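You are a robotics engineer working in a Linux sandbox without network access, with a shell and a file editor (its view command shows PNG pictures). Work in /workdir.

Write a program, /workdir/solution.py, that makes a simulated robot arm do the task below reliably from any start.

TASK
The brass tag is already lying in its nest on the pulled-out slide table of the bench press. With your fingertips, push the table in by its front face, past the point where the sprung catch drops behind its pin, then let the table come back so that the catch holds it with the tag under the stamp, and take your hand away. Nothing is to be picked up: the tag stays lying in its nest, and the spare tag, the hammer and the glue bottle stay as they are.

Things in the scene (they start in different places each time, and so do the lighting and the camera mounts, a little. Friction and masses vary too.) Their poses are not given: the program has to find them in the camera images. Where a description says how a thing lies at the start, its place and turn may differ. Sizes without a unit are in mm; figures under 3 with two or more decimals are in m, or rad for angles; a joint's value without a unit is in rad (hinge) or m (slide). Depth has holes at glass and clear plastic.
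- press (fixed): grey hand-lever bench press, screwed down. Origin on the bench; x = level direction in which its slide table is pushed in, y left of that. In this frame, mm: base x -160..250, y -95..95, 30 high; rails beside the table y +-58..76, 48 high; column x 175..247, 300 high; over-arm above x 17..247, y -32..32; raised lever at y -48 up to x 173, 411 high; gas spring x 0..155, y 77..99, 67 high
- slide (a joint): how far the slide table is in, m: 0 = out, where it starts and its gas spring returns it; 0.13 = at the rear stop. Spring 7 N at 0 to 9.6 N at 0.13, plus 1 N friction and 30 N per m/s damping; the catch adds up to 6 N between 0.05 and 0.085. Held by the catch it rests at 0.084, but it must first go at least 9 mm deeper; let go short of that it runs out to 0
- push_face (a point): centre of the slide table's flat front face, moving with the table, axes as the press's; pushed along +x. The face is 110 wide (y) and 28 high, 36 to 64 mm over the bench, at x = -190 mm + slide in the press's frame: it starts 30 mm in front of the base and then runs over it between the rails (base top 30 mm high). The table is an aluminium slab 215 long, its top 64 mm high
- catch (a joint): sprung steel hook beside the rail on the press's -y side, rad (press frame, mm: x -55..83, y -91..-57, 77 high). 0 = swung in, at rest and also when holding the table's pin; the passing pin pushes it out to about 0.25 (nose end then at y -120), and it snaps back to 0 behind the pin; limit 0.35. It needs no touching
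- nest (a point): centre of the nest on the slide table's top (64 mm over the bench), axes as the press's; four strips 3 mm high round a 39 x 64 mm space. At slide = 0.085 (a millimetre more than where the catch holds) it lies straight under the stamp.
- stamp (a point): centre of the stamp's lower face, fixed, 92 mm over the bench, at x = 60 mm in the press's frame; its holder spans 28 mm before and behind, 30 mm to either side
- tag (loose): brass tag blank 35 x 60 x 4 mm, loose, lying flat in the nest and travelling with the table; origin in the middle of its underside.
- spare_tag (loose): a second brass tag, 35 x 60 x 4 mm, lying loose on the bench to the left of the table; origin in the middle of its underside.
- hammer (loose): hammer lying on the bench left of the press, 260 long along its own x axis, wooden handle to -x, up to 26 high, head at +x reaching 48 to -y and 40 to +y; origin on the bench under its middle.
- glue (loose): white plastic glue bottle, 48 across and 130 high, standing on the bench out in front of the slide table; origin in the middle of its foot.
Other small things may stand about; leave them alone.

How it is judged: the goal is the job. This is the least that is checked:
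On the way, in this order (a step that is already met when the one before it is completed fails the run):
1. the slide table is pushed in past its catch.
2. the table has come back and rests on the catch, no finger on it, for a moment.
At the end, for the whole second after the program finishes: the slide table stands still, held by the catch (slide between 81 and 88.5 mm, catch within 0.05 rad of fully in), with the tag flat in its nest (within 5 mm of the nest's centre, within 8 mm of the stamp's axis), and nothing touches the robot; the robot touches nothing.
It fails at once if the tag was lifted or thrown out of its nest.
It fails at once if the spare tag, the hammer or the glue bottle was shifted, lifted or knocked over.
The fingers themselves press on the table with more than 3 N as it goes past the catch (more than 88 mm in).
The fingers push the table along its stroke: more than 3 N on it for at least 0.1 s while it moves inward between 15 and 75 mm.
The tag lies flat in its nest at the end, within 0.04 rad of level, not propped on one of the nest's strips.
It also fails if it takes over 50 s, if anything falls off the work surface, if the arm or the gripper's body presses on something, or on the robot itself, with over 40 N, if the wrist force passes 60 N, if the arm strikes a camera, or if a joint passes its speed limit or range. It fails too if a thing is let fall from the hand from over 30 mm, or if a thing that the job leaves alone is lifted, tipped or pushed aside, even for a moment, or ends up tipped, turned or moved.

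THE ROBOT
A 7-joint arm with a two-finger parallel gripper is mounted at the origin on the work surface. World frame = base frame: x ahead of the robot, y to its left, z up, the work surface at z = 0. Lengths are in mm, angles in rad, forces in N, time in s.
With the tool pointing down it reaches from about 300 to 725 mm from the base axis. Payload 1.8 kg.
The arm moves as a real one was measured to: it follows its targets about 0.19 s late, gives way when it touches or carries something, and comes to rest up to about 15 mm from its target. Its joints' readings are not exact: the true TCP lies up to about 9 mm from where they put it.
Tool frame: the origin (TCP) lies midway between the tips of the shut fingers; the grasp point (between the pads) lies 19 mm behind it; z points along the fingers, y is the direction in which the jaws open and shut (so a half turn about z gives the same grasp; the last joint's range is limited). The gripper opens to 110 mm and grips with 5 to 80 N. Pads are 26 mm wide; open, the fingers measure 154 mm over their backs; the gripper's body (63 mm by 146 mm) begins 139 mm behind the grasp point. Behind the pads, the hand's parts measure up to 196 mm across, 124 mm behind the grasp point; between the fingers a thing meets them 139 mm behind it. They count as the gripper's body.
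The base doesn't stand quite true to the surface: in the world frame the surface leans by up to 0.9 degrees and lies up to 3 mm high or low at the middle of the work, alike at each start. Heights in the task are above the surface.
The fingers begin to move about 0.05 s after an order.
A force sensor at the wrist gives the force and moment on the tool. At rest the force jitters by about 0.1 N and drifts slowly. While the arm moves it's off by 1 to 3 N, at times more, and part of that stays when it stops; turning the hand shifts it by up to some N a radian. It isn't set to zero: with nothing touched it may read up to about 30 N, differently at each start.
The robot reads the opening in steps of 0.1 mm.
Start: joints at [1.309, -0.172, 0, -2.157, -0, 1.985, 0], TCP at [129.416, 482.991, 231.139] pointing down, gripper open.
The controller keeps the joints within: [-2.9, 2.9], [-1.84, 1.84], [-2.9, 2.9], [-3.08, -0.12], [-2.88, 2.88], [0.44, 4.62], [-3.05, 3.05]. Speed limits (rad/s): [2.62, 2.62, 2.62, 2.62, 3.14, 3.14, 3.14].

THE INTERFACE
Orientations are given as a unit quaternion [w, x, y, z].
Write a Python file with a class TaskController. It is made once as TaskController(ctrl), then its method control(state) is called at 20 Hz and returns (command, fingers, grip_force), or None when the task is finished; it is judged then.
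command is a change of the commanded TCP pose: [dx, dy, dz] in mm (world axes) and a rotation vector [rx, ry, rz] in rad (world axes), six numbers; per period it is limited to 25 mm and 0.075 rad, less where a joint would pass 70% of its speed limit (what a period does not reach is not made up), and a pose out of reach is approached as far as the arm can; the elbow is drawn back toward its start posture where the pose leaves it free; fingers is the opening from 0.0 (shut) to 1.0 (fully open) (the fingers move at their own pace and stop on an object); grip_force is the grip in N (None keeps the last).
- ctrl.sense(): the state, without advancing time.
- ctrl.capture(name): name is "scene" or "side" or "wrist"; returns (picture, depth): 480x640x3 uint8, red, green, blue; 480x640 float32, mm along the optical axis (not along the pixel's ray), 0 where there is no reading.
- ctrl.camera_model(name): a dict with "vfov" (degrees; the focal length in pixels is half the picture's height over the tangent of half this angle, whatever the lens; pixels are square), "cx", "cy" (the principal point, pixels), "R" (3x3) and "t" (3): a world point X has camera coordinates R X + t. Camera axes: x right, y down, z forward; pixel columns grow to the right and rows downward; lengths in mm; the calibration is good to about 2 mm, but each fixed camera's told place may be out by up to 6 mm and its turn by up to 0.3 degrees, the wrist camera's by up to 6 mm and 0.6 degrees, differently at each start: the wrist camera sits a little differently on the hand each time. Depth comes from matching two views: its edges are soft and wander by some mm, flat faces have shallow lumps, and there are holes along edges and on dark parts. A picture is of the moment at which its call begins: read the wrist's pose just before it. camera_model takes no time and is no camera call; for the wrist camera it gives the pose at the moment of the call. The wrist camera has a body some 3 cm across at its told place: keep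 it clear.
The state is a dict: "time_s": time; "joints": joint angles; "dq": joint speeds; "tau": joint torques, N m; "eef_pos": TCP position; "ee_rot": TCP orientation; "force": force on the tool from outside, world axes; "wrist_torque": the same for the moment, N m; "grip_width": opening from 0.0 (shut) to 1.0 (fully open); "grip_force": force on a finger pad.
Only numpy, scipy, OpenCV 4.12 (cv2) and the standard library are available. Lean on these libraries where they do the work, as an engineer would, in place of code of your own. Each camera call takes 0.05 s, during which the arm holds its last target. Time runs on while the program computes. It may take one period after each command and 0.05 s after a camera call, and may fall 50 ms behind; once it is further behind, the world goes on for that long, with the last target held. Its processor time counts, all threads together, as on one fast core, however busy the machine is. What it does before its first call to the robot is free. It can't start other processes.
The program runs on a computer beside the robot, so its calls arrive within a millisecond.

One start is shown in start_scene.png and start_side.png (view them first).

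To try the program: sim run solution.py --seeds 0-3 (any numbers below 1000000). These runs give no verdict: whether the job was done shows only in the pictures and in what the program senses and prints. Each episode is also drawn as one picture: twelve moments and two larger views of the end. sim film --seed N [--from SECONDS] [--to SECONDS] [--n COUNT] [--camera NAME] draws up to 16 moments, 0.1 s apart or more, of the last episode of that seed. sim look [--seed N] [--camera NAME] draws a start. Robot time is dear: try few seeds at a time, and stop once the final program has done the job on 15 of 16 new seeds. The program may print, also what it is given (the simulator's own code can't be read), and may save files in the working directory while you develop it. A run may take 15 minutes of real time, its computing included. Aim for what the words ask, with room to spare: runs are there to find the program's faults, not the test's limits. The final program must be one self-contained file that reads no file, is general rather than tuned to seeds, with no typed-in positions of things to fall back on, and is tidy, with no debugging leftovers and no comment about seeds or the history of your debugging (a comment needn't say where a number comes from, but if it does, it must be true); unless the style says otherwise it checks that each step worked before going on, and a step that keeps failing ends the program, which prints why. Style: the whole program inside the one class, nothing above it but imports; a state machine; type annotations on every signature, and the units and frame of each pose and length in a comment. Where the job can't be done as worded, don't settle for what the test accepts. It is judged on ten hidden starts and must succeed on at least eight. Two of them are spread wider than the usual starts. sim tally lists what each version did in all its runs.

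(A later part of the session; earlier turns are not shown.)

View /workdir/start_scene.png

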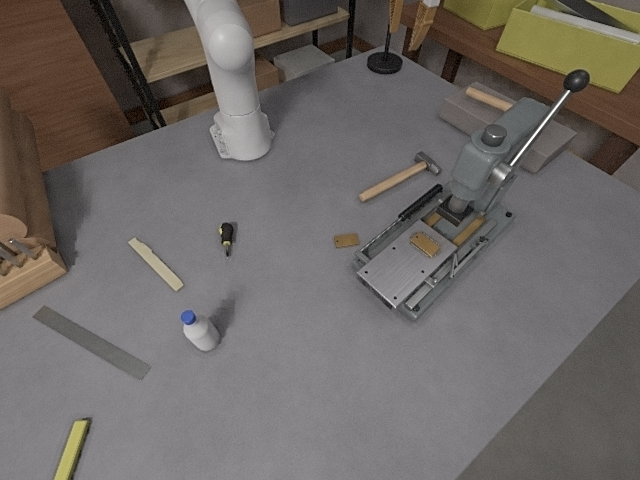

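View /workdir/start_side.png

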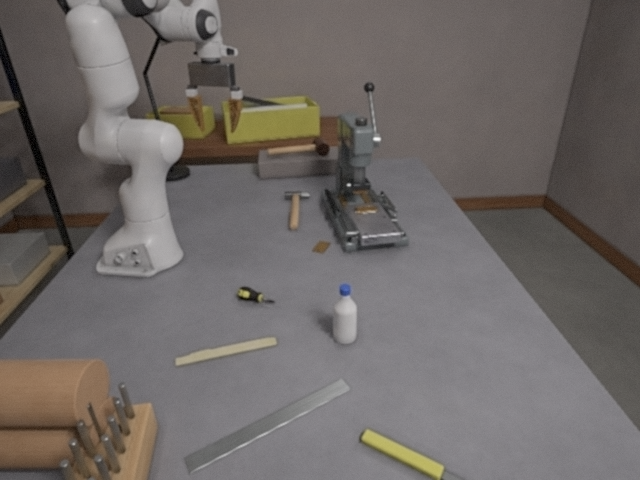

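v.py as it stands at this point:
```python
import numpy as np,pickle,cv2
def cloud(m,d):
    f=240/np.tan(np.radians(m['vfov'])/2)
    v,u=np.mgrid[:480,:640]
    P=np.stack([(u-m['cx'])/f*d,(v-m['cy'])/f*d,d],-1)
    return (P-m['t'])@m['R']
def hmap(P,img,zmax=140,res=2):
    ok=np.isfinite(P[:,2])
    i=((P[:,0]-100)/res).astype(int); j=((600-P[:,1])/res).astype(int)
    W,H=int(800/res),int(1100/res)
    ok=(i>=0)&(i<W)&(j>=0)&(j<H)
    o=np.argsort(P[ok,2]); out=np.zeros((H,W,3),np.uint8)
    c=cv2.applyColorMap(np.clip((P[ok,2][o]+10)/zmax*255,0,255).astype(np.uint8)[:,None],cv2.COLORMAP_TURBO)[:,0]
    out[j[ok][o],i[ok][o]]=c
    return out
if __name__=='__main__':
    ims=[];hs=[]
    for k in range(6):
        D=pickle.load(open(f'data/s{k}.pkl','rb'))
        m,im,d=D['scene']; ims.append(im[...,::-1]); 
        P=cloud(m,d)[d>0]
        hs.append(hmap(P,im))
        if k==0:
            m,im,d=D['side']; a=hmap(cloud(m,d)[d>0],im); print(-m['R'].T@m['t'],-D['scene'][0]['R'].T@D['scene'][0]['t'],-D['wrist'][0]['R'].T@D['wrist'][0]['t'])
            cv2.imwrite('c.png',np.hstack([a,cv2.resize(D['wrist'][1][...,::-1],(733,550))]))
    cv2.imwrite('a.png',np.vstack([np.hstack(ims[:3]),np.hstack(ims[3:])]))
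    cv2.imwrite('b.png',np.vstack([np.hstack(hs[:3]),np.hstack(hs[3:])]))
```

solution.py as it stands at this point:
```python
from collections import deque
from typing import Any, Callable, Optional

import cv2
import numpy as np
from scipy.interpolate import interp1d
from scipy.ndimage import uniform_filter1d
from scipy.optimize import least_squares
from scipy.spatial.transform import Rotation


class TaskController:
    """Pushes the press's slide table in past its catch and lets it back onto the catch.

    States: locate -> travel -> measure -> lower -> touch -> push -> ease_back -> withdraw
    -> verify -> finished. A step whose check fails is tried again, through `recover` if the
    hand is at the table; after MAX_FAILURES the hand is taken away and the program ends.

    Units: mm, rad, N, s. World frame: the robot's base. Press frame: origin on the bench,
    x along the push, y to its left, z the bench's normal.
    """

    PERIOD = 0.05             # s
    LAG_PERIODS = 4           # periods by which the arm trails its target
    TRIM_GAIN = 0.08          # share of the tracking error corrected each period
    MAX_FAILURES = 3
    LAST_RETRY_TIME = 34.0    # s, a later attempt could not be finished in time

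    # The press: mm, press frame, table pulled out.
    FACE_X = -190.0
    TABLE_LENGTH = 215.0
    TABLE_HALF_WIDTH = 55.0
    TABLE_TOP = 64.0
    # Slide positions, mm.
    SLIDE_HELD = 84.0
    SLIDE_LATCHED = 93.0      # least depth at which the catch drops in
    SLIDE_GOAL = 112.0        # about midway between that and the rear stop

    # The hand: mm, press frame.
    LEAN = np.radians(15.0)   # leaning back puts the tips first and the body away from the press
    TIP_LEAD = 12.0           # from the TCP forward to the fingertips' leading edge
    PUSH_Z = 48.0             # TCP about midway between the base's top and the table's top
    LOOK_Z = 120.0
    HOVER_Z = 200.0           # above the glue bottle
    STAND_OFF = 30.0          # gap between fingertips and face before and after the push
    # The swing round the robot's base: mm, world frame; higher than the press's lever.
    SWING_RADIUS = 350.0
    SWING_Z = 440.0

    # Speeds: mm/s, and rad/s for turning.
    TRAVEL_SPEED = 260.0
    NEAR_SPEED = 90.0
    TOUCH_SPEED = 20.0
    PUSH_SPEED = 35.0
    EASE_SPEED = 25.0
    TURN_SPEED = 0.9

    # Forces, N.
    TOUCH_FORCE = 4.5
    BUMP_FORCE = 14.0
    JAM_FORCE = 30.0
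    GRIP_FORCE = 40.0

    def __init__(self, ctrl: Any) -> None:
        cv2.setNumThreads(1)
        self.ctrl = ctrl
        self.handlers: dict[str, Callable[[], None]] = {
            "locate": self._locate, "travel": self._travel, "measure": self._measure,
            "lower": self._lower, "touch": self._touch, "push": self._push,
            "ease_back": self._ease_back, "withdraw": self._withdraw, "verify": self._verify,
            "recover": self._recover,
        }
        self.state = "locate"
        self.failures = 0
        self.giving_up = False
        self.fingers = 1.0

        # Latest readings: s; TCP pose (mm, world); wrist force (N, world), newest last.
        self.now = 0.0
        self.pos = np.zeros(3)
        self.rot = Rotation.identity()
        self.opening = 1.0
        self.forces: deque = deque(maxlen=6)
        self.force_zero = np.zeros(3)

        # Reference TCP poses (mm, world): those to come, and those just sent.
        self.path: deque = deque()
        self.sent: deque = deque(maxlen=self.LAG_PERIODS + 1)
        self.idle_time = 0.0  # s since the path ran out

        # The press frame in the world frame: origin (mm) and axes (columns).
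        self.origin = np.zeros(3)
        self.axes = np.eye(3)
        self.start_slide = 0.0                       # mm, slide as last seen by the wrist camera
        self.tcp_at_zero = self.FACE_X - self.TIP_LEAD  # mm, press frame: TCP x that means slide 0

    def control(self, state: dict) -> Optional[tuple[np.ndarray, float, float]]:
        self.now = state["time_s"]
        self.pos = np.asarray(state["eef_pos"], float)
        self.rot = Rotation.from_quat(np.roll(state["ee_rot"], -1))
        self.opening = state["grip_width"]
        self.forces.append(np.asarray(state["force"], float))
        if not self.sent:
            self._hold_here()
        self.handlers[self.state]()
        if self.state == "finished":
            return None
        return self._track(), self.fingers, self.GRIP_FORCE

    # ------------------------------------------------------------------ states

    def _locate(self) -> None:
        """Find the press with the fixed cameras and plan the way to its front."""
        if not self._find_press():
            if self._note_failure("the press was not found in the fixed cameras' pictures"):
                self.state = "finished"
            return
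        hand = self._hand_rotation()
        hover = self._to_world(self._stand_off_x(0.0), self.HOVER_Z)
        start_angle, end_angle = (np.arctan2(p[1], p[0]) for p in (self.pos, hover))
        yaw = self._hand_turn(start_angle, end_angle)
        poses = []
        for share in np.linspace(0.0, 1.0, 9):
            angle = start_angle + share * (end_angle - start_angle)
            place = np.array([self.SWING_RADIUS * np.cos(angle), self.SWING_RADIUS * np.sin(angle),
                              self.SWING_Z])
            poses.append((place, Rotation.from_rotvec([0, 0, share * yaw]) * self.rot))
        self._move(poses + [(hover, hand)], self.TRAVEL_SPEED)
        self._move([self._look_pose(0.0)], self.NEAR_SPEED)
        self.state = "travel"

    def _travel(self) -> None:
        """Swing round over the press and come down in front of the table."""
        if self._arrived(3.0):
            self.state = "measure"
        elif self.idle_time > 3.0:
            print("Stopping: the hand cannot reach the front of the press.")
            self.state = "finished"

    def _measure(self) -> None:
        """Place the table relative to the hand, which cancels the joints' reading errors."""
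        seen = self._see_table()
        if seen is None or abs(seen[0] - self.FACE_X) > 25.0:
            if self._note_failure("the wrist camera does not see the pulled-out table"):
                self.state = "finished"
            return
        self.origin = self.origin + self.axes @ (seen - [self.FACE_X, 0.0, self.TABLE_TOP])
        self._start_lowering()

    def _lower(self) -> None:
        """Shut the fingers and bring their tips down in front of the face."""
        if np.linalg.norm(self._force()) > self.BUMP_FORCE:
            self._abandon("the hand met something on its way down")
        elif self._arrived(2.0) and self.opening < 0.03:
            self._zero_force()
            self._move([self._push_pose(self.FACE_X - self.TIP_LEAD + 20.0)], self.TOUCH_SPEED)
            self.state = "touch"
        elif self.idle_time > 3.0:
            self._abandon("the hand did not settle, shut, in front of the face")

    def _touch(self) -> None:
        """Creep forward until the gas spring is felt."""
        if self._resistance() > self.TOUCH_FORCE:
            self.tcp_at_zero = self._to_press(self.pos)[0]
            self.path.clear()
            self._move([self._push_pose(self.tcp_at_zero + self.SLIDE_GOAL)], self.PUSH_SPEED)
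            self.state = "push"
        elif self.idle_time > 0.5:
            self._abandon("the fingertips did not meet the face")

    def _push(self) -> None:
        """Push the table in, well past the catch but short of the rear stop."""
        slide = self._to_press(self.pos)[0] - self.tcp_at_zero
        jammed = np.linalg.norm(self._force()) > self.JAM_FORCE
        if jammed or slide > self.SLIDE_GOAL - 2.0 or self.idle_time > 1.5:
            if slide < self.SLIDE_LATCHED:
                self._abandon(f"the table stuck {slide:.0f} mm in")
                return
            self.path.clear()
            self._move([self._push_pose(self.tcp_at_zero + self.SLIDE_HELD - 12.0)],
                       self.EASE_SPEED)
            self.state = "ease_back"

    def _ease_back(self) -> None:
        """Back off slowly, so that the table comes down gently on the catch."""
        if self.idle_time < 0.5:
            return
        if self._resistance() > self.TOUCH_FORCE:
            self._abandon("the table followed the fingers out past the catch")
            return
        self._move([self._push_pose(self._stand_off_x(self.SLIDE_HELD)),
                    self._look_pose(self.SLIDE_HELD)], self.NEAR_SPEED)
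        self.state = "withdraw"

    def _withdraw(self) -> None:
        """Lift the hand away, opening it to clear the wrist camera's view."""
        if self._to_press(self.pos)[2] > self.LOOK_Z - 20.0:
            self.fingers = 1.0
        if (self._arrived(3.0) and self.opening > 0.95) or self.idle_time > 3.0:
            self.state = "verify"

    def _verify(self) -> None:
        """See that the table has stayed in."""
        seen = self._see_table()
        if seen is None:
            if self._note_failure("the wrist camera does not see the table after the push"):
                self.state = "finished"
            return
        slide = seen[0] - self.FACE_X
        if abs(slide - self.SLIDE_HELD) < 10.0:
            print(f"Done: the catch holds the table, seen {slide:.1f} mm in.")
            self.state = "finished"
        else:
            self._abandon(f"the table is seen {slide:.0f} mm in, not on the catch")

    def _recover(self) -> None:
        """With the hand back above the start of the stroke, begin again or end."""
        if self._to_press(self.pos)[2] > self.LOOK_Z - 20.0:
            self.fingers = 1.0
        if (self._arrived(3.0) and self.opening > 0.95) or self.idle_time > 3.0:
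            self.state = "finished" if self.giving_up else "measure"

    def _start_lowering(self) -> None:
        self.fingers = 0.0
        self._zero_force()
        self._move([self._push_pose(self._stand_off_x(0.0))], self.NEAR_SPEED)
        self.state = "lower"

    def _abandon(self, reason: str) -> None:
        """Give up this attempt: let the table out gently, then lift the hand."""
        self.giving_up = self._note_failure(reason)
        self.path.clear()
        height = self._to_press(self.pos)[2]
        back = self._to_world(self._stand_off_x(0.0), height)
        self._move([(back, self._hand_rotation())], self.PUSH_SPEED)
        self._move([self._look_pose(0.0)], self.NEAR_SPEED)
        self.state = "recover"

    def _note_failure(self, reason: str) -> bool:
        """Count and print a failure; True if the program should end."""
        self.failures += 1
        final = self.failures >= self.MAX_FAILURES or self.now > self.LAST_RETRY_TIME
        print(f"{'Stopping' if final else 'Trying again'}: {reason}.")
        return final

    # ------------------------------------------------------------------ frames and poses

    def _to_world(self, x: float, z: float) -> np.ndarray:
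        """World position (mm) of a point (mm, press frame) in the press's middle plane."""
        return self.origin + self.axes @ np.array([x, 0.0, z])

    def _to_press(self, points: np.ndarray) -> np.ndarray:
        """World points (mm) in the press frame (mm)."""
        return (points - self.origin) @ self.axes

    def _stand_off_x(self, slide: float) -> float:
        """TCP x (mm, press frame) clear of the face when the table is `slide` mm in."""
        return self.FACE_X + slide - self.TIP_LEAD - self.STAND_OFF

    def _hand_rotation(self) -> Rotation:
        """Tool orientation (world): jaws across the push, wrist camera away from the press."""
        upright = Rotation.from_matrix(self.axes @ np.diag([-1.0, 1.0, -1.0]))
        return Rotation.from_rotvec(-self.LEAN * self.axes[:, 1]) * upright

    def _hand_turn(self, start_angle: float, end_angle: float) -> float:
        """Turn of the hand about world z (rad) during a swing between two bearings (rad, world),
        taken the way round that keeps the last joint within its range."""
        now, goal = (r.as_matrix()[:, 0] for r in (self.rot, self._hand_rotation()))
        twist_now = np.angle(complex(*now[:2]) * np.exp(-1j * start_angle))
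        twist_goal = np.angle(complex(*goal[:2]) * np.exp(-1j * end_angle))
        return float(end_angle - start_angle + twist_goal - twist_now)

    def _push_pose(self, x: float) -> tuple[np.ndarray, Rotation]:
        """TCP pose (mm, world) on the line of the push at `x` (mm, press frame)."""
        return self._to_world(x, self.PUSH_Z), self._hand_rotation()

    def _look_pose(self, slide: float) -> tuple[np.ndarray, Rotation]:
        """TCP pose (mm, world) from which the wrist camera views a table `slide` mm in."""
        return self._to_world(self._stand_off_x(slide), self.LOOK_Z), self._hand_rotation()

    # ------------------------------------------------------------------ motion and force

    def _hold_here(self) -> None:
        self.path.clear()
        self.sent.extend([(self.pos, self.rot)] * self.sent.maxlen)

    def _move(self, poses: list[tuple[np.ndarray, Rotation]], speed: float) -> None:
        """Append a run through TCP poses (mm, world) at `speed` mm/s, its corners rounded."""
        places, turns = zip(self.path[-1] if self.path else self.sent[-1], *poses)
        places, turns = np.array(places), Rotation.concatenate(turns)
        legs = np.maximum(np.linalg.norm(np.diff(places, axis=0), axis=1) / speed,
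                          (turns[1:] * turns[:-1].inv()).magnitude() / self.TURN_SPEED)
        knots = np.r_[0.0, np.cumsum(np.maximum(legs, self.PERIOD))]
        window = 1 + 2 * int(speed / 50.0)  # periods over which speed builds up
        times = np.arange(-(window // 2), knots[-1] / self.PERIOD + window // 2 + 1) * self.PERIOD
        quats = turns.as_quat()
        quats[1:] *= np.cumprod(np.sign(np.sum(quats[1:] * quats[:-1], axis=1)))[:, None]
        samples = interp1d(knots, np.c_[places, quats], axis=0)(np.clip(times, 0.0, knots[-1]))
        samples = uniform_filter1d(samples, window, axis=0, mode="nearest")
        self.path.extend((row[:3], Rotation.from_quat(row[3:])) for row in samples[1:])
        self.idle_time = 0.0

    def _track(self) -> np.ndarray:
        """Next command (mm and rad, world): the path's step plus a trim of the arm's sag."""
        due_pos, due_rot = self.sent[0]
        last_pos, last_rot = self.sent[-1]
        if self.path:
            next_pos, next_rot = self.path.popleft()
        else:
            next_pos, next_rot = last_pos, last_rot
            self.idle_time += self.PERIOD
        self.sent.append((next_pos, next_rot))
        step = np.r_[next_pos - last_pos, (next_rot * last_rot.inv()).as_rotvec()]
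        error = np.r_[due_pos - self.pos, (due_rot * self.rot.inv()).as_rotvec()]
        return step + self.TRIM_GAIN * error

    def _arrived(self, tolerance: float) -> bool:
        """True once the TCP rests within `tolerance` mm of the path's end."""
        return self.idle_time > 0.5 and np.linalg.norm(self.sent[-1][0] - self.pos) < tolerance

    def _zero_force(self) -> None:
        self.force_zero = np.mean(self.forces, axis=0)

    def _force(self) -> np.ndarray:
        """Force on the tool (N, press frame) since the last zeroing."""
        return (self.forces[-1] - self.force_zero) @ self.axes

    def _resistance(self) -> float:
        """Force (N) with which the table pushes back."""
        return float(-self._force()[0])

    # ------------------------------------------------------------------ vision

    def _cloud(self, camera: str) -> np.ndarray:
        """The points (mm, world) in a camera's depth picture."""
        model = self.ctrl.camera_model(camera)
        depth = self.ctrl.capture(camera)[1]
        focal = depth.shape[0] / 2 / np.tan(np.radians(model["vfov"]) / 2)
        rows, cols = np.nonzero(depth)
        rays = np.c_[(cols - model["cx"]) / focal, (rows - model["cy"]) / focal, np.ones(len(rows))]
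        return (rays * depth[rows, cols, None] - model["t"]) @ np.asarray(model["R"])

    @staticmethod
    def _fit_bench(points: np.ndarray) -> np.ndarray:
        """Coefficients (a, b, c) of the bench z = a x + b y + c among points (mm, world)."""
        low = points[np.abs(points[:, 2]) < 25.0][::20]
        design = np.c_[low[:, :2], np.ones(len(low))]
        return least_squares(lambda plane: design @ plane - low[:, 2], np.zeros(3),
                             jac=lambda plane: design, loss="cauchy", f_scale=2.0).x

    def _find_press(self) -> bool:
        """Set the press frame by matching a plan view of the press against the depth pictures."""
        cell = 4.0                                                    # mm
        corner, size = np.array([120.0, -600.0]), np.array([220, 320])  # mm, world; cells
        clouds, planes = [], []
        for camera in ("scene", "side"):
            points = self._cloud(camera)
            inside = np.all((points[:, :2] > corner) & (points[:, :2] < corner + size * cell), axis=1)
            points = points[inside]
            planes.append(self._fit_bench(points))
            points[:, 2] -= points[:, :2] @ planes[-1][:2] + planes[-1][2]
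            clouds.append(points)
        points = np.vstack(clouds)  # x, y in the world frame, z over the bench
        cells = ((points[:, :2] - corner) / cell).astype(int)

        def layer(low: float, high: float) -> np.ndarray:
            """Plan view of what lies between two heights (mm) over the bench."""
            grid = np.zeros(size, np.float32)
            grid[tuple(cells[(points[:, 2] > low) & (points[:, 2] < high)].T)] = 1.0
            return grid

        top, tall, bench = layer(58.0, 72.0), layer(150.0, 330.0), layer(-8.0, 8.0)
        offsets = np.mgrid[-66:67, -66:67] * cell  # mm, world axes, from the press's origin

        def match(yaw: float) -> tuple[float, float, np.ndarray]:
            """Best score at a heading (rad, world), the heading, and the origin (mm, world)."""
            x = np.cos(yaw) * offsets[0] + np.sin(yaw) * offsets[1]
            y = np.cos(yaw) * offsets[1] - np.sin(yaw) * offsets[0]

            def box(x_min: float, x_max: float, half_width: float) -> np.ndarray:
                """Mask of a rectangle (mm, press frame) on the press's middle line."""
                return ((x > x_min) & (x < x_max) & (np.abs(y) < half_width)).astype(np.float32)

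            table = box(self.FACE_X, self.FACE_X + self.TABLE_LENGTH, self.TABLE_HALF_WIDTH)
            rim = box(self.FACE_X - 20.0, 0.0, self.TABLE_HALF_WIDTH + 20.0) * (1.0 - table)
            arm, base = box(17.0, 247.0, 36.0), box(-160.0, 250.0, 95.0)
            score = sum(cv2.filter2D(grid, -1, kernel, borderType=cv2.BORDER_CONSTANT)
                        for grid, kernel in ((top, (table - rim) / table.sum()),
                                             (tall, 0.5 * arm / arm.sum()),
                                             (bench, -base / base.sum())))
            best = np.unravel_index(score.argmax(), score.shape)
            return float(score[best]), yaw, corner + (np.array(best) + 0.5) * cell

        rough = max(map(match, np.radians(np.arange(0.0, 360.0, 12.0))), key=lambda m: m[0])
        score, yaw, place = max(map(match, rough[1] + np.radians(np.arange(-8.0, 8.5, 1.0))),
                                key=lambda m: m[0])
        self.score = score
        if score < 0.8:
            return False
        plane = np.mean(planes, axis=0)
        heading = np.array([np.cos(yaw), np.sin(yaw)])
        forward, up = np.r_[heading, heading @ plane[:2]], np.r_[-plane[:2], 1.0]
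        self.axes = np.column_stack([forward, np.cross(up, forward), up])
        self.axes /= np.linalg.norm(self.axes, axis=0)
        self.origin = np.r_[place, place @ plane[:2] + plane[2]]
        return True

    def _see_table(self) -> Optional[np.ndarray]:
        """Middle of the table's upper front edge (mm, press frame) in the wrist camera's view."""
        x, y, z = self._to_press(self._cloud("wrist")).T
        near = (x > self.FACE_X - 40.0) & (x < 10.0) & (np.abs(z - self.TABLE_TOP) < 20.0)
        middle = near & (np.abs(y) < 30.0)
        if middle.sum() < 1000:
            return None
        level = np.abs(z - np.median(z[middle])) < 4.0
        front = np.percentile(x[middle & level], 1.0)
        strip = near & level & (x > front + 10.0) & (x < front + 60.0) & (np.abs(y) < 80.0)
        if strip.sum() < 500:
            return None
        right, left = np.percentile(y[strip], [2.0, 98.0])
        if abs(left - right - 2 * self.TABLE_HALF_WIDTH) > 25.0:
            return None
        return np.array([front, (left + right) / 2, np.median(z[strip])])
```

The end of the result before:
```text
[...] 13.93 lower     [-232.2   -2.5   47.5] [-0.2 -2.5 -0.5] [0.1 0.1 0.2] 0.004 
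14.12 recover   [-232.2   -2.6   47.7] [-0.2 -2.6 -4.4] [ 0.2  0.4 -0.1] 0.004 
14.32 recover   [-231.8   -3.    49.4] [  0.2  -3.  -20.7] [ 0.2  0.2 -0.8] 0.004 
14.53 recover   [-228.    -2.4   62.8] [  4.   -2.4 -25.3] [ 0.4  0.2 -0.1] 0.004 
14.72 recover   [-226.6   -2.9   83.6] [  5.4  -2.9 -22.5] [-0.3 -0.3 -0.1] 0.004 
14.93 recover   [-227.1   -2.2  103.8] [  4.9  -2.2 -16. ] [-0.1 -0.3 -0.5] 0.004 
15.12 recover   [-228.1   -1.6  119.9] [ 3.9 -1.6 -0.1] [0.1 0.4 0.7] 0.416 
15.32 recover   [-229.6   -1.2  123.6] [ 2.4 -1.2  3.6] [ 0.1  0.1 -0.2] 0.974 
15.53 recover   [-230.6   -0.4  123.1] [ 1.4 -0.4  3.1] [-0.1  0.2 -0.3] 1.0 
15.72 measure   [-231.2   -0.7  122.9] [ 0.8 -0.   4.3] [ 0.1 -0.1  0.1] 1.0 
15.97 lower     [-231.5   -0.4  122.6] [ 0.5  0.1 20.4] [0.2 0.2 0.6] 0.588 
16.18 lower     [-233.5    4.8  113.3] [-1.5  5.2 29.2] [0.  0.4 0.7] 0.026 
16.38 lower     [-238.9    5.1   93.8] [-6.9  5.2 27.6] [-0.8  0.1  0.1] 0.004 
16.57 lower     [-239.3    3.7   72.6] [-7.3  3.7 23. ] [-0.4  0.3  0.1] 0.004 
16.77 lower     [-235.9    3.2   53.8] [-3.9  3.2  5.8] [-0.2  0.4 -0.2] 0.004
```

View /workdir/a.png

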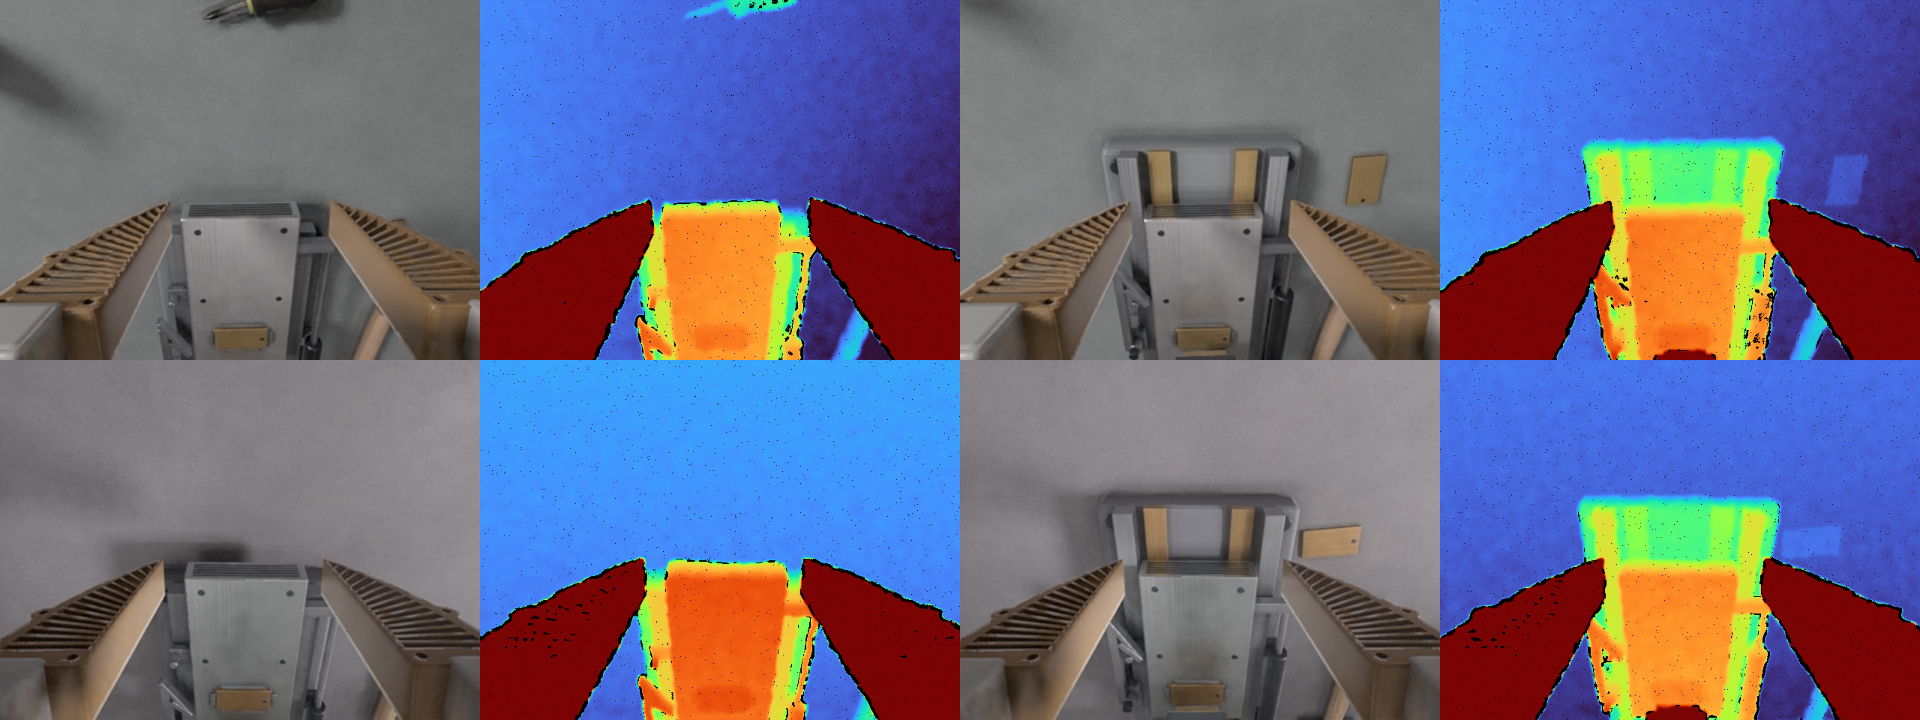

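```bash
cd /workdir; cat > fk.py <<'E'
import numpy as np,pickle,sys
def fk(q):
    a=[0,0,0,82.5,-82.5,0,88]; d=[333,0,316,0,384,0,0]; al=np.array([0,-1,1,1,-1,1,1])*np.pi/2
    T=np.eye(4); out=[]
    for i in range(7):
        c,s,ca,sa=np.cos(q[i]),np.sin(q[i]),np.cos(al[i]),np.sin(al[i])
        T=T@np.array([[c,-s,0,a[i]],[s*ca,c*ca,-sa,-sa*d[i]],[s*sa,c*sa,ca,ca*d[i]],[0,0,0,1]]); out.append(T)
    return out
def clear(log,caps):
    m=caps[0][1]; cam=-m['R'].T@m['t']; best=(1e9,)
    for l in log:
        F=fk(l[5]); P=[F[4][:3,3],F[6][:3,3],F[6][:3,3]-40*F[6][:3,2],F[6][:3,3]+100*F[6][:3,2],(F[3][:3,3]+F[4][:3,3])/2]
        dd=min(np.linalg.norm(p-cam) for p in P)-55
        if dd<best[0]: best=(round(dd),round(l[0],1),l[1])
    return best,cam.round()
if __name__=='__main__':
    for i in sys.argv[1:]: print(clear(*pickle.load(open(f'data/r{i}.pkl','rb'))))
E
python3 fk.py 5767 1695
python3 - <<'E'
import pickle,numpy as np,cv2
from v import cloud
from scipy.spatial.transform import Rotation as R
np.set_printoptions(suppress=True)
ims=[]
for k in range(6):
    D=pickle.load(open(f'data/s{k}.pkl','rb')); m,im,d=D['wrist']; st=D['st']
    P=(cloud(m,d)[d>0]-st['eef_pos'])@R.from_quat(np.roll(st['ee_rot'],-1)).as_matrix()
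    P=P[(P[:,2]<20)&(P[:,2]>-150)&(abs(P[:,1])<110)&(abs(P[:,0])<50)]
    o=[]
    for sg in (1,-1):
        Q=P[P[:,1]*sg>0]; o.append(np.percentile(Q[:,2],[99,99.9]).round(1))
        S=Q[(Q[:,2]>-60)&(Q[:,2]<-20)]; o.append(np.percentile(S[:,0],80).round(1))
    print(k,o,(-D['scene'][0]['R'].T@D['scene'][0]['t']).round())
    I=np.zeros((600,800),np.uint8)
    I[np.clip((P[:,2]*3+500).astype(int),0,599),np.clip((P[:,1]*3+400).astype(int),0,799)]=255
    I[np.clip((P[:,2]*3+500).astype(int),0,599),np.clip((P[:,0]*3+400).astype(int),0,799)]=160; I[500]=100; I[:,400]=100
    ims.append(I)
cv2.imwrite('a.png',cv2.resize(np.vstack([np.hstack(ims[:3]),np.hstack(ims[3:])]),None,fx=.8,fy=.8,interpolation=cv2.INTER_AREA))
E
```

View /workdir/a.png

```text
((394, 7.8, 'travel'), array([ 774., -287.,  696.]))
((81, 8.6, 'travel'), array([ 777., -309.,  658.]))
0 [array([-7.6, 14.9]), np.float64(7.7), array([-13.9,  11.9]), np.float64(7.1)] [ 774. -287.  696.]
1 [array([-10.5,  12.7]), np.float64(8.3), array([-11.7,  10. ]), np.float64(8.3)] [ 777. -309.  658.]
2 [array([-7.9, 11.6]), np.float64(5.9), array([-11.1,   9.2]), np.float64(6.9)] [ 794. -281.  682.]
3 [array([-12.3,   6. ]), np.float64(11.2), array([-14.5,   9.3]), np.float64(11.2)] [ 793. -297.  683.]
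4 [array([-4.6, 11.7]), np.float64(12.7), array([-6.4, 14.1]), np.float64(11.9)] [ 791. -272.  683.]
5 [array([-6.8, 12.8]), np.float64(15.1), array([-11.3,   9.3]), np.float64(15.5)] [ 781. -300.  682.]
```

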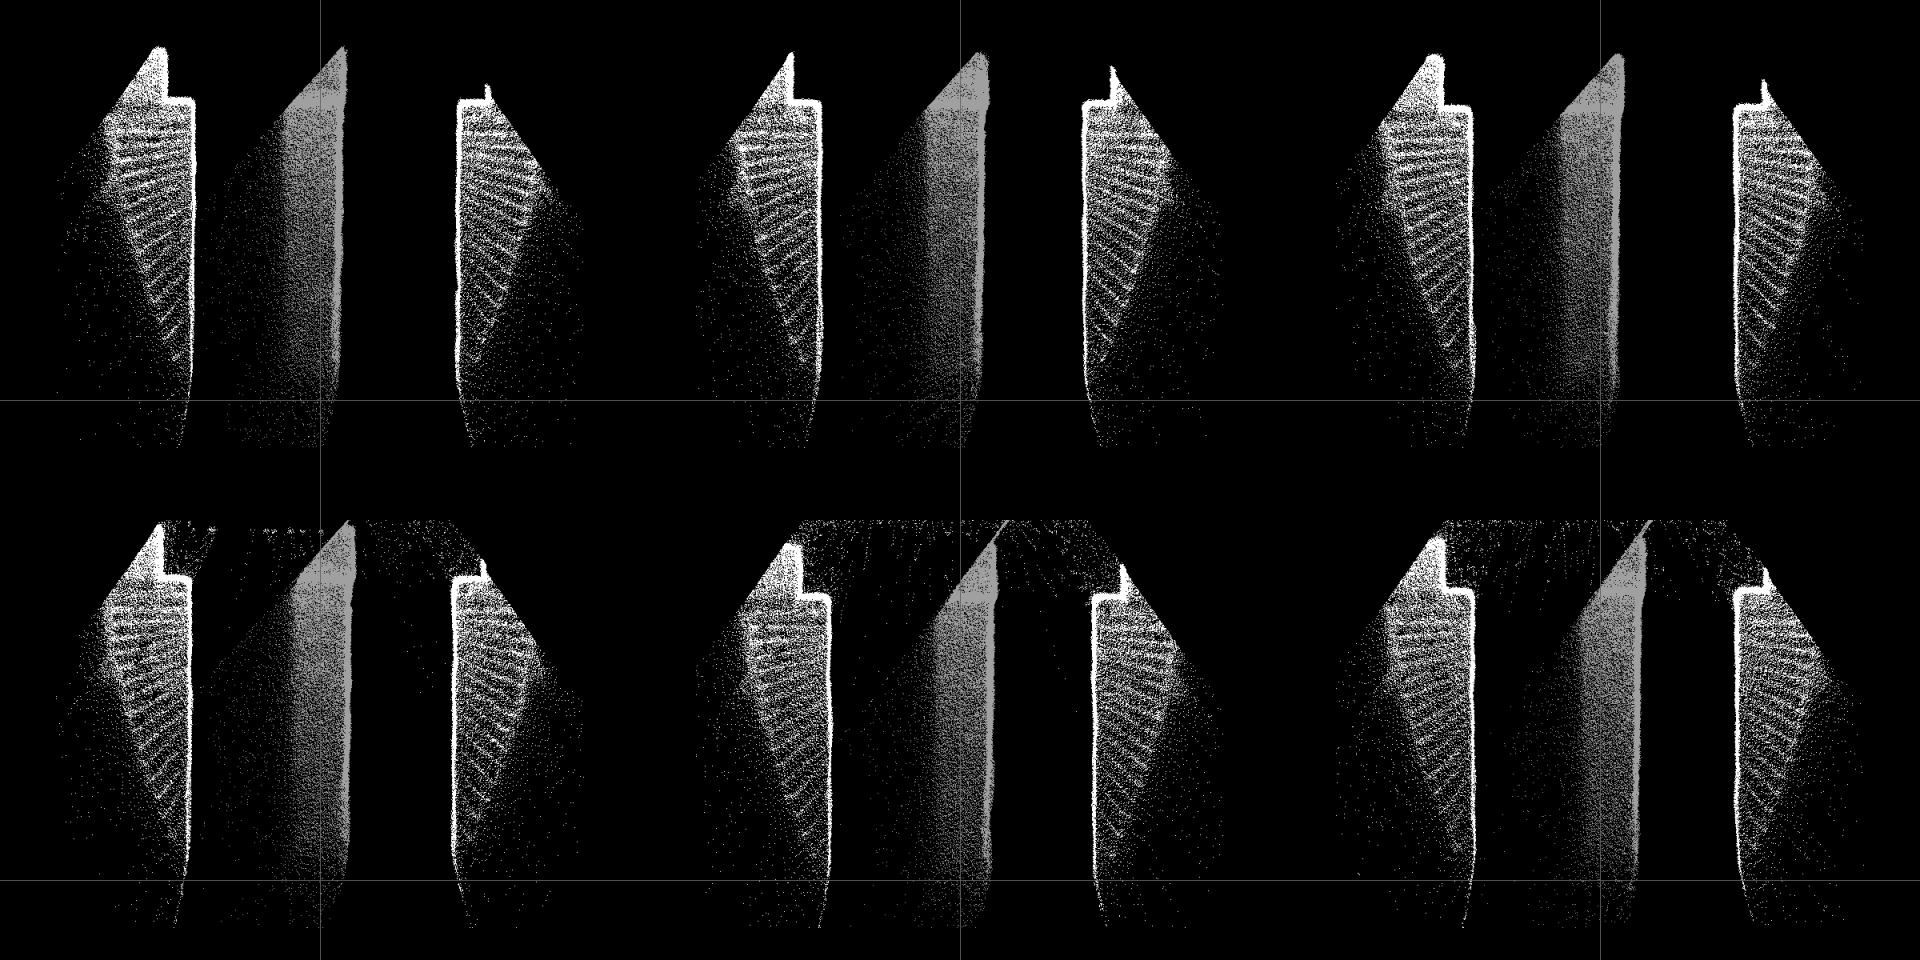

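```bash
cd /workdir; python3 - <<'E'
s=open('solution.py').read()
def rep(a,b):
    global s
    assert s.count(a)==1,a
    s=s.replace(a,b)
def between(a,b,new):
    global s
    i,j=s.index(a),s.index(b); s=s[:i]+new+s[j:]
between("    States: locate","    Units: mm",'''    States: locate -> travel -> inspect -> lower -> touch -> push -> back_off -> lift -> inspect
    -> finished. Every attempt, good or bad, ends with back_off, lift and a look at the table,
    which decides between finishing, trying again and giving up.

''')
rep("    LAST_RETRY_TIME = 34.0    # s, a later attempt could not be finished in time\n",
"    LAST_START_TIME = 33.0    # s, an attempt begun later could not be finished in time\n"
"    SETTLE_TIMEOUT = 3.0      # s after a path's end\n"
"    SETTLE_TOLERANCE = 5.0    # mm, joint friction keeps the arm from doing much better\n"
"    MIN_MATCH = 0.8           # of the 1.5 that a perfect plan view of the press would score\n")
rep("np.radians(15.0)","np.radians(10.0)")
rep("TIP_LEAD = 12.0 ","TIP_LEAD = 13.0 ")
rep("PUSH_Z = 48.0             # TCP about midway","PUSH_Z = 47.0             # TCP midway")
rep("HOVER_Z = 200.0","HOVER_Z = 155.0")
rep("LOOK_Z = 120.0","LOOK_Z = 115.0")
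rep("    # The swing round","    TOUCH_WINDOW = 16.0       # the face must be felt within this of where it was seen\n    # The swing round")
rep("    TOUCH_FORCE = 4.5\n","    FREE_FORCE = 2.0          # less than this: the fingers are off the table\n    TOUCH_FORCE = 4.5\n")
between('            "locate": self._locate','        }\n        self.state = "locate"','''            "locate": self._locate, "travel": self._travel, "inspect": self._inspect,
            "lower": self._lower, "touch": self._touch, "push": self._push,
            "back_off": self._back_off, "lift": self._lift,
''')
rep("        self.giving_up = False\n        self.fingers = 1.0\n","        self.fingers = 1.0  # commanded opening, 0 shut to 1 open\n")
rep("# Latest readings: s; TCP pose (mm, world); wrist","# Latest readings: time (s); TCP pose (mm, world); opening; wrist")
between("        self.start_slide","\n    def control",'''        self.touch_x = 0.0      # mm, press frame: TCP x at which the pulled-out table was felt
        self.leave_slide = 0.0  # mm: where the table should stay as the hand leaves it
''')
rep('''        self.now = state["time_s"]''','''        """One period: returns the TCP's step (mm and rad, world), the opening and the grip (N)."""
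        self.now = state["time_s"]''')
between("    def _locate","    # ------------------------------------------------------------------ frames",'''    def _locate(self) -> None:
        """Find the press with the fixed cameras and plan the way to its front."""
        if not self._find_press():
            self._fail("the press was not found in the fixed cameras' pictures")
            self._stop_if_spent()
            return
        hover = self._to_world(self._stand_off_x(0.0), self.HOVER_Z)
        start, end = (np.arctan2(p[1], p[0]) for p in (self.pos, hover))  # bearings, rad, world
        swing = [(np.r_[self.SWING_RADIUS * np.cos(bearing), self.SWING_RADIUS * np.sin(bearing),
                        self.SWING_Z], Rotation.from_rotvec([0.0, 0.0, turn]) * self.rot)
                 for bearing, turn in np.linspace([start, 0.0], [end, self._hand_turn(start, end)], 9)]
        self._move(swing + [(hover, self._hand_rotation())], self.TRAVEL_SPEED)
        self._move([self._look_pose(0.0)], self.NEAR_SPEED)
        self.state = "travel"

    def _travel(self) -> None:
        """Swing round over the press and come down in front of the table."""
        if self._arrived():
            self.state = "inspect"
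        elif self.idle_time > self.SETTLE_TIMEOUT:
            self._fail("the hand did not reach its viewpoint in front of the press")
            self.state = "inspect"

    def _inspect(self) -> None:
        """Look at the table: held means done, pulled out means that a push is due."""
        edge = self._see_table()
        slide = np.nan if edge is None else edge[0] - self.FACE_X
        if abs(slide - self.SLIDE_HELD) < 10.0:
            print(f"Done: the catch holds the table, seen {slide:.0f} mm in.")
            self.state = "finished"
        elif self._stop_if_spent():
            return
        elif edge is None:
            self._fail("the wrist camera does not see the table")
        elif abs(slide) > 25.0:
            self._fail(f"the table is seen {slide:.0f} mm in, neither out nor on the catch")
        else:
            # Placing the table as the hand's own camera sees it cancels the joints' errors.
            self.origin = self.origin + self.axes @ (edge - [self.FACE_X, 0.0, self.TABLE_TOP])
            self.fingers = 0.0
            self._zero_force()
            self._move([self._look_pose(0.0), self._push_pose(self._stand_off_x(0.0))],
                       self.NEAR_SPEED)
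            self.state = "lower"

    def _lower(self) -> None:
        """Shut the fingers and bring their tips down in front of the face."""
        if np.linalg.norm(self._force()) > self.BUMP_FORCE:
            self._abandon("the hand met something on its way down")
        elif self._arrived() and self.opening < 0.03:
            self._zero_force()
            self._move([self._push_pose(self.FACE_X + self.TOUCH_WINDOW)], self.TOUCH_SPEED)
            self.state = "touch"
        elif self.idle_time > self.SETTLE_TIMEOUT:
            self._abandon("the hand did not settle, shut, in front of the face")

    def _touch(self) -> None:
        """Creep forward until the gas spring is felt."""
        x = self._to_press(self.pos)[0]
        beyond = x + self.TIP_LEAD - self.FACE_X  # mm past where the face was seen
        if self._resistance() > self.TOUCH_FORCE and beyond > -self.TOUCH_WINDOW:
            self.touch_x = x
            self.path.clear()
            self._move([self._push_pose(x + self.SLIDE_GOAL)], self.PUSH_SPEED)
            self.state = "push"
        elif np.linalg.norm(self._force()) > self.BUMP_FORCE:
            self._abandon("the fingers met something other than the face")
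        elif beyond > self.TOUCH_WINDOW or self.idle_time > self.SETTLE_TIMEOUT:
            self._abandon("the fingertips did not meet the face")

    def _push(self) -> None:
        """Push the table in, well past the catch but short of the rear stop."""
        slide = self._to_press(self.pos)[0] - self.touch_x
        blocked = (np.linalg.norm(self._force()) > self.JAM_FORCE
                   or self.idle_time > self.SETTLE_TIMEOUT)
        if slide > self.SLIDE_GOAL - 2.0 or (blocked and slide > self.SLIDE_LATCHED):
            self._start_backing_off(self.SLIDE_HELD, self.EASE_SPEED)
        elif blocked:
            self._abandon(f"the table stuck {slide:.0f} mm in")
        elif self._resistance() < self.FREE_FORCE:
            self._abandon(f"the fingertips lost the face {slide:.0f} mm in")

    def _back_off(self) -> None:
        """Back away slowly, so that the table comes down gently on the catch."""
        if not (self._arrived() or self.idle_time > self.SETTLE_TIMEOUT):
            return
        if self.leave_slide > 0.0 and self._resistance() > self.TOUCH_FORCE:
            self._abandon("the table followed the fingers out past the catch")
        else:
            self._move([self._look_pose(self.leave_slide)], self.NEAR_SPEED)
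            self.state = "lift"

    def _lift(self) -> None:
        """Lift the hand away, opening it to clear the wrist camera's view."""
        if self._to_press(self.pos)[2] > self.LOOK_Z - 15.0:
            self.fingers = 1.0
        if (self._arrived() and self.opening > 0.95) or self.idle_time > self.SETTLE_TIMEOUT:
            self.state = "inspect"

    def _start_backing_off(self, slide: float, speed: float) -> None:
        """Head level, at `speed` mm/s, for the stand-off of a table `slide` mm in."""
        self.leave_slide = slide
        self.path.clear()
        height = max(self._to_press(self.pos)[2], self.PUSH_Z)
        self._move([(self._to_world(self._stand_off_x(slide), height), self._hand_rotation())], speed)
        self.state = "back_off"

    def _abandon(self, reason: str) -> None:
        """Give up this attempt, letting the table run all the way out against the fingers."""
        self._fail(reason)
        self._start_backing_off(0.0, self.PUSH_SPEED)

    def _fail(self, reason: str) -> None:
        self.failures.append(reason)
        print(f"Step failed: {reason}.")

    def _stop_if_spent(self) -> bool:
        """End the program, saying why, if the tries or the time are used up."""
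        if len(self.failures) >= self.MAX_FAILURES:
            print(f"Stopping after {len(self.failures)} failures, the last: {self.failures[-1]}.")
        elif self.now > self.LAST_START_TIME:
            print("Stopping: the table is not seen on the catch and there is no time to try again.")
        else:
            return False
        self.state = "finished"
        return True

''')
rep("self.failures = 0","self.failures: list[str] = []")
rep('''        if not self.sent:
            self._hold_here()
''','''        if not self.sent:
            self.sent.extend([(self.pos, self.rot)] * self.sent.maxlen)
''')
between("    def _hold_here","    def _move","")
between("    def _arrived","    def _zero_force",'''    def _arrived(self) -> bool:
        """True once the TCP has settled at the path's end."""
        return (self.idle_time > 0.5
                and np.linalg.norm(self.sent[-1][0] - self.pos) < self.SETTLE_TOLERANCE)

''')
rep("        self.score = score\n        if score < 0.8:","        if score < self.MIN_MATCH:")
rep("        cv2.setNumThreads(1)\n","        cv2.setNumThreads(1)  # every thread's processor time counts against the clock\n")
rep('''        x, y, z = self._to_press(self._cloud("wrist")).T
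''','''        x, y, z = self._to_press(self._cloud("wrist")).T  # mm, press frame
''')
open('solution.py','w').write(s)
E
cat solution.py dbg_tail.py > dbg.py; sim run dbg.py --seeds 2-5
```

```text
seed 2: ran (22.04 s, 1.94 s of it while the program computed)
  peaks (forces smoothed over 0.04 s; joint_speed as a share of its limit): {'wrist_N': 12.82, 'joint_speed': 0.28}
  printed:
    id 430 origin [570.  94.   1.] yaw 51.0
      0.00 locate->travel [ 25.9 585.4 235.3] [ -3.5  -2.1 -16.1]
      9.68 travel->inspect [-233.5    0.7  114.1] [ -3.5  -0.6 -15.8]
      seen [-190.2   -0.    66. ]
      9.72 inspect->lower [-233.2    0.6  112.2] [ 0.  -0.1 -0.1]
      11.34 lower->touch [-232.3    1.5   44.1] [-0.1  0.1 -0.1]
      13.19 touch->push [-204.4   -0.    46.8] [-4.5  0.5  1.7]
      16.34 push->back_off [-93.4   1.2  46.6] [-10.5   1.6   3.6]
      19.19 back_off->lift [-146.2   -2.6   47.5] [ 0.2  0.1 -0.2]
      20.64 lift->inspect [-149.7    1.   117.5] [ 0.1 -0.  -0.3]
      seen [-104.1   -3.4   64.2]
    Done: the catch holds the table, seen 86 mm in.
      20.69 inspect->finished [-149.8    1.   117.4] [ 0.2  0.  -0.5]
seed 3: ran (22.16 s, 2.01 s of it while the program computed)
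  peaks (forces smoothed over 0.04 s; joint_speed as a share of its limit): {'wrist_N': 12.85, 'joint_speed': 0.23}
  printed:
    id 5259 origin [522. 126.  -3.] yaw 83.0
      0.00 locate->travel [304.4 431.3 241. ] [ 0.6 -5.2  0.4]
      9.25 travel->inspect [-233.8   -2.6  114.7] [-0.5 -4.3  0.2]
      seen [-194.6    4.9   71. ]
      9.30 inspect->lower [-229.2   -7.6  107.7] [0.  0.1 0.4]
      10.90 lower->touch [-232.4    3.2   45.3] [-0.2  0.   0. ]
      13.10 touch->push [-199.3   -3.6   46.5] [-4.8  1.5  1.9]
      16.25 push->back_off [-88.5  -0.8  48. ] [-10.2  -4.3   0.3]
      19.30 back_off->lift [-145.5    2.4   47.6] [0.2 0.  0.3]
      20.70 lift->inspect [-149.    -0.4  117.6] [0.  0.1 0.2]
      seen [-104.2   -5.1   64.4]
    Done: the catch holds the table, seen 86 mm in.
      20.75 inspect->finished [-149.1   -0.3  117.6] [0.1 0.1 0.1]
seed 4: ran (22.45 s, 1.95 s of it while the program computed)
  peaks (forces smoothed over 0.04 s; joint_speed as a share of its limit): {'wrist_N': 14.01, 'joint_speed': 0.29}
  printed:
    id 13044 origin [534.  70.   2.] yaw 51.0
      0.00 locate->travel [ 66.2 573.1 233.2] [-9.   9.5 -4. ]
      9.63 travel->inspect [-233.5    1.2  113.9] [-6.5  8.1 -3.6]
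      seen [-188.5   -5.8   59.8]
      9.68 inspect->lower [-234.9    6.9  118.2] [ 0.1 -0.   0.1]
      11.23 lower->touch [-231.9    0.8   44.3] [-0.1  0.   0.2]
      13.38 touch->push [-199.6    0.2   47.1] [-5.2  1.3  2.8]
      16.48 push->back_off [-88.6  -0.1  46.6] [-10.6   1.9   5.7]
      19.53 back_off->lift [-145.7   -2.4   47.4] [-0.   0.1  0.1]
      20.98 lift->inspect [-149.1    0.8  117.7] [-0.1  0.1  0.1]
      seen [-103.6   -0.9   64.6]
    Done: the catch holds the table, seen 86 mm in.
      21.03 inspect->finished [-149.2    0.9  117.6] [-0.2  0.4  0.1]
seed 5: ran (22.6 s, 2.0 s of it while the program computed)
  peaks (forces smoothed over 0.04 s; joint_speed as a share of its limit): {'wrist_N': 13.32, 'joint_speed': 0.28}
  printed:
    id 2604 origin [510. 154.   2.] yaw 64.0
      0.00 locate->travel [128.1 484.6 234. ] [-10.7  -8.1  -2.7]
      9.42 travel->inspect [-233.3    0.9  114.2] [-12.5  -9.9  -2.5]
      seen [-194.     0.6   60.7]
      9.47 inspect->lower [-2.292e+02  2.000e-01  1.176e+02] [ 0.1  0.1 -0.1]
      11.02 lower->touch [-231.9    1.4   44.3] [-0.2  0.1 -0. ]
      13.42 touch->push [-195.4   -0.3   46.9] [-5.1  0.6  1.9]
      16.47 push->back_off [-85.3  -0.5  47.1] [-10.4   0.3   4.8]
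      19.67 back_off->lift [-145.8   -2.2   47.4] [ 0.3 -0.3 -0.2]
      21.12 lift->inspect [-149.     0.8  117.6] [ 0.  -0.  -0.1]
      seen [-103.4   -0.3   64.5]
    Done: the catch holds the table, seen 87 mm in.
      21.17 inspect->finished [-149.1    0.9  117.6] [-0.1 -0.4  0. ]
seed 2 drawn, picture: /workdir/pics/film_12_2.png
seed 3 drawn, picture: /workdir/pics/film_12_3.png
seed 4 drawn, picture: /workdir/pics/film_12_4.png
seed 5 drawn, picture: /workdir/pics/film_12_5.png
4 run
```

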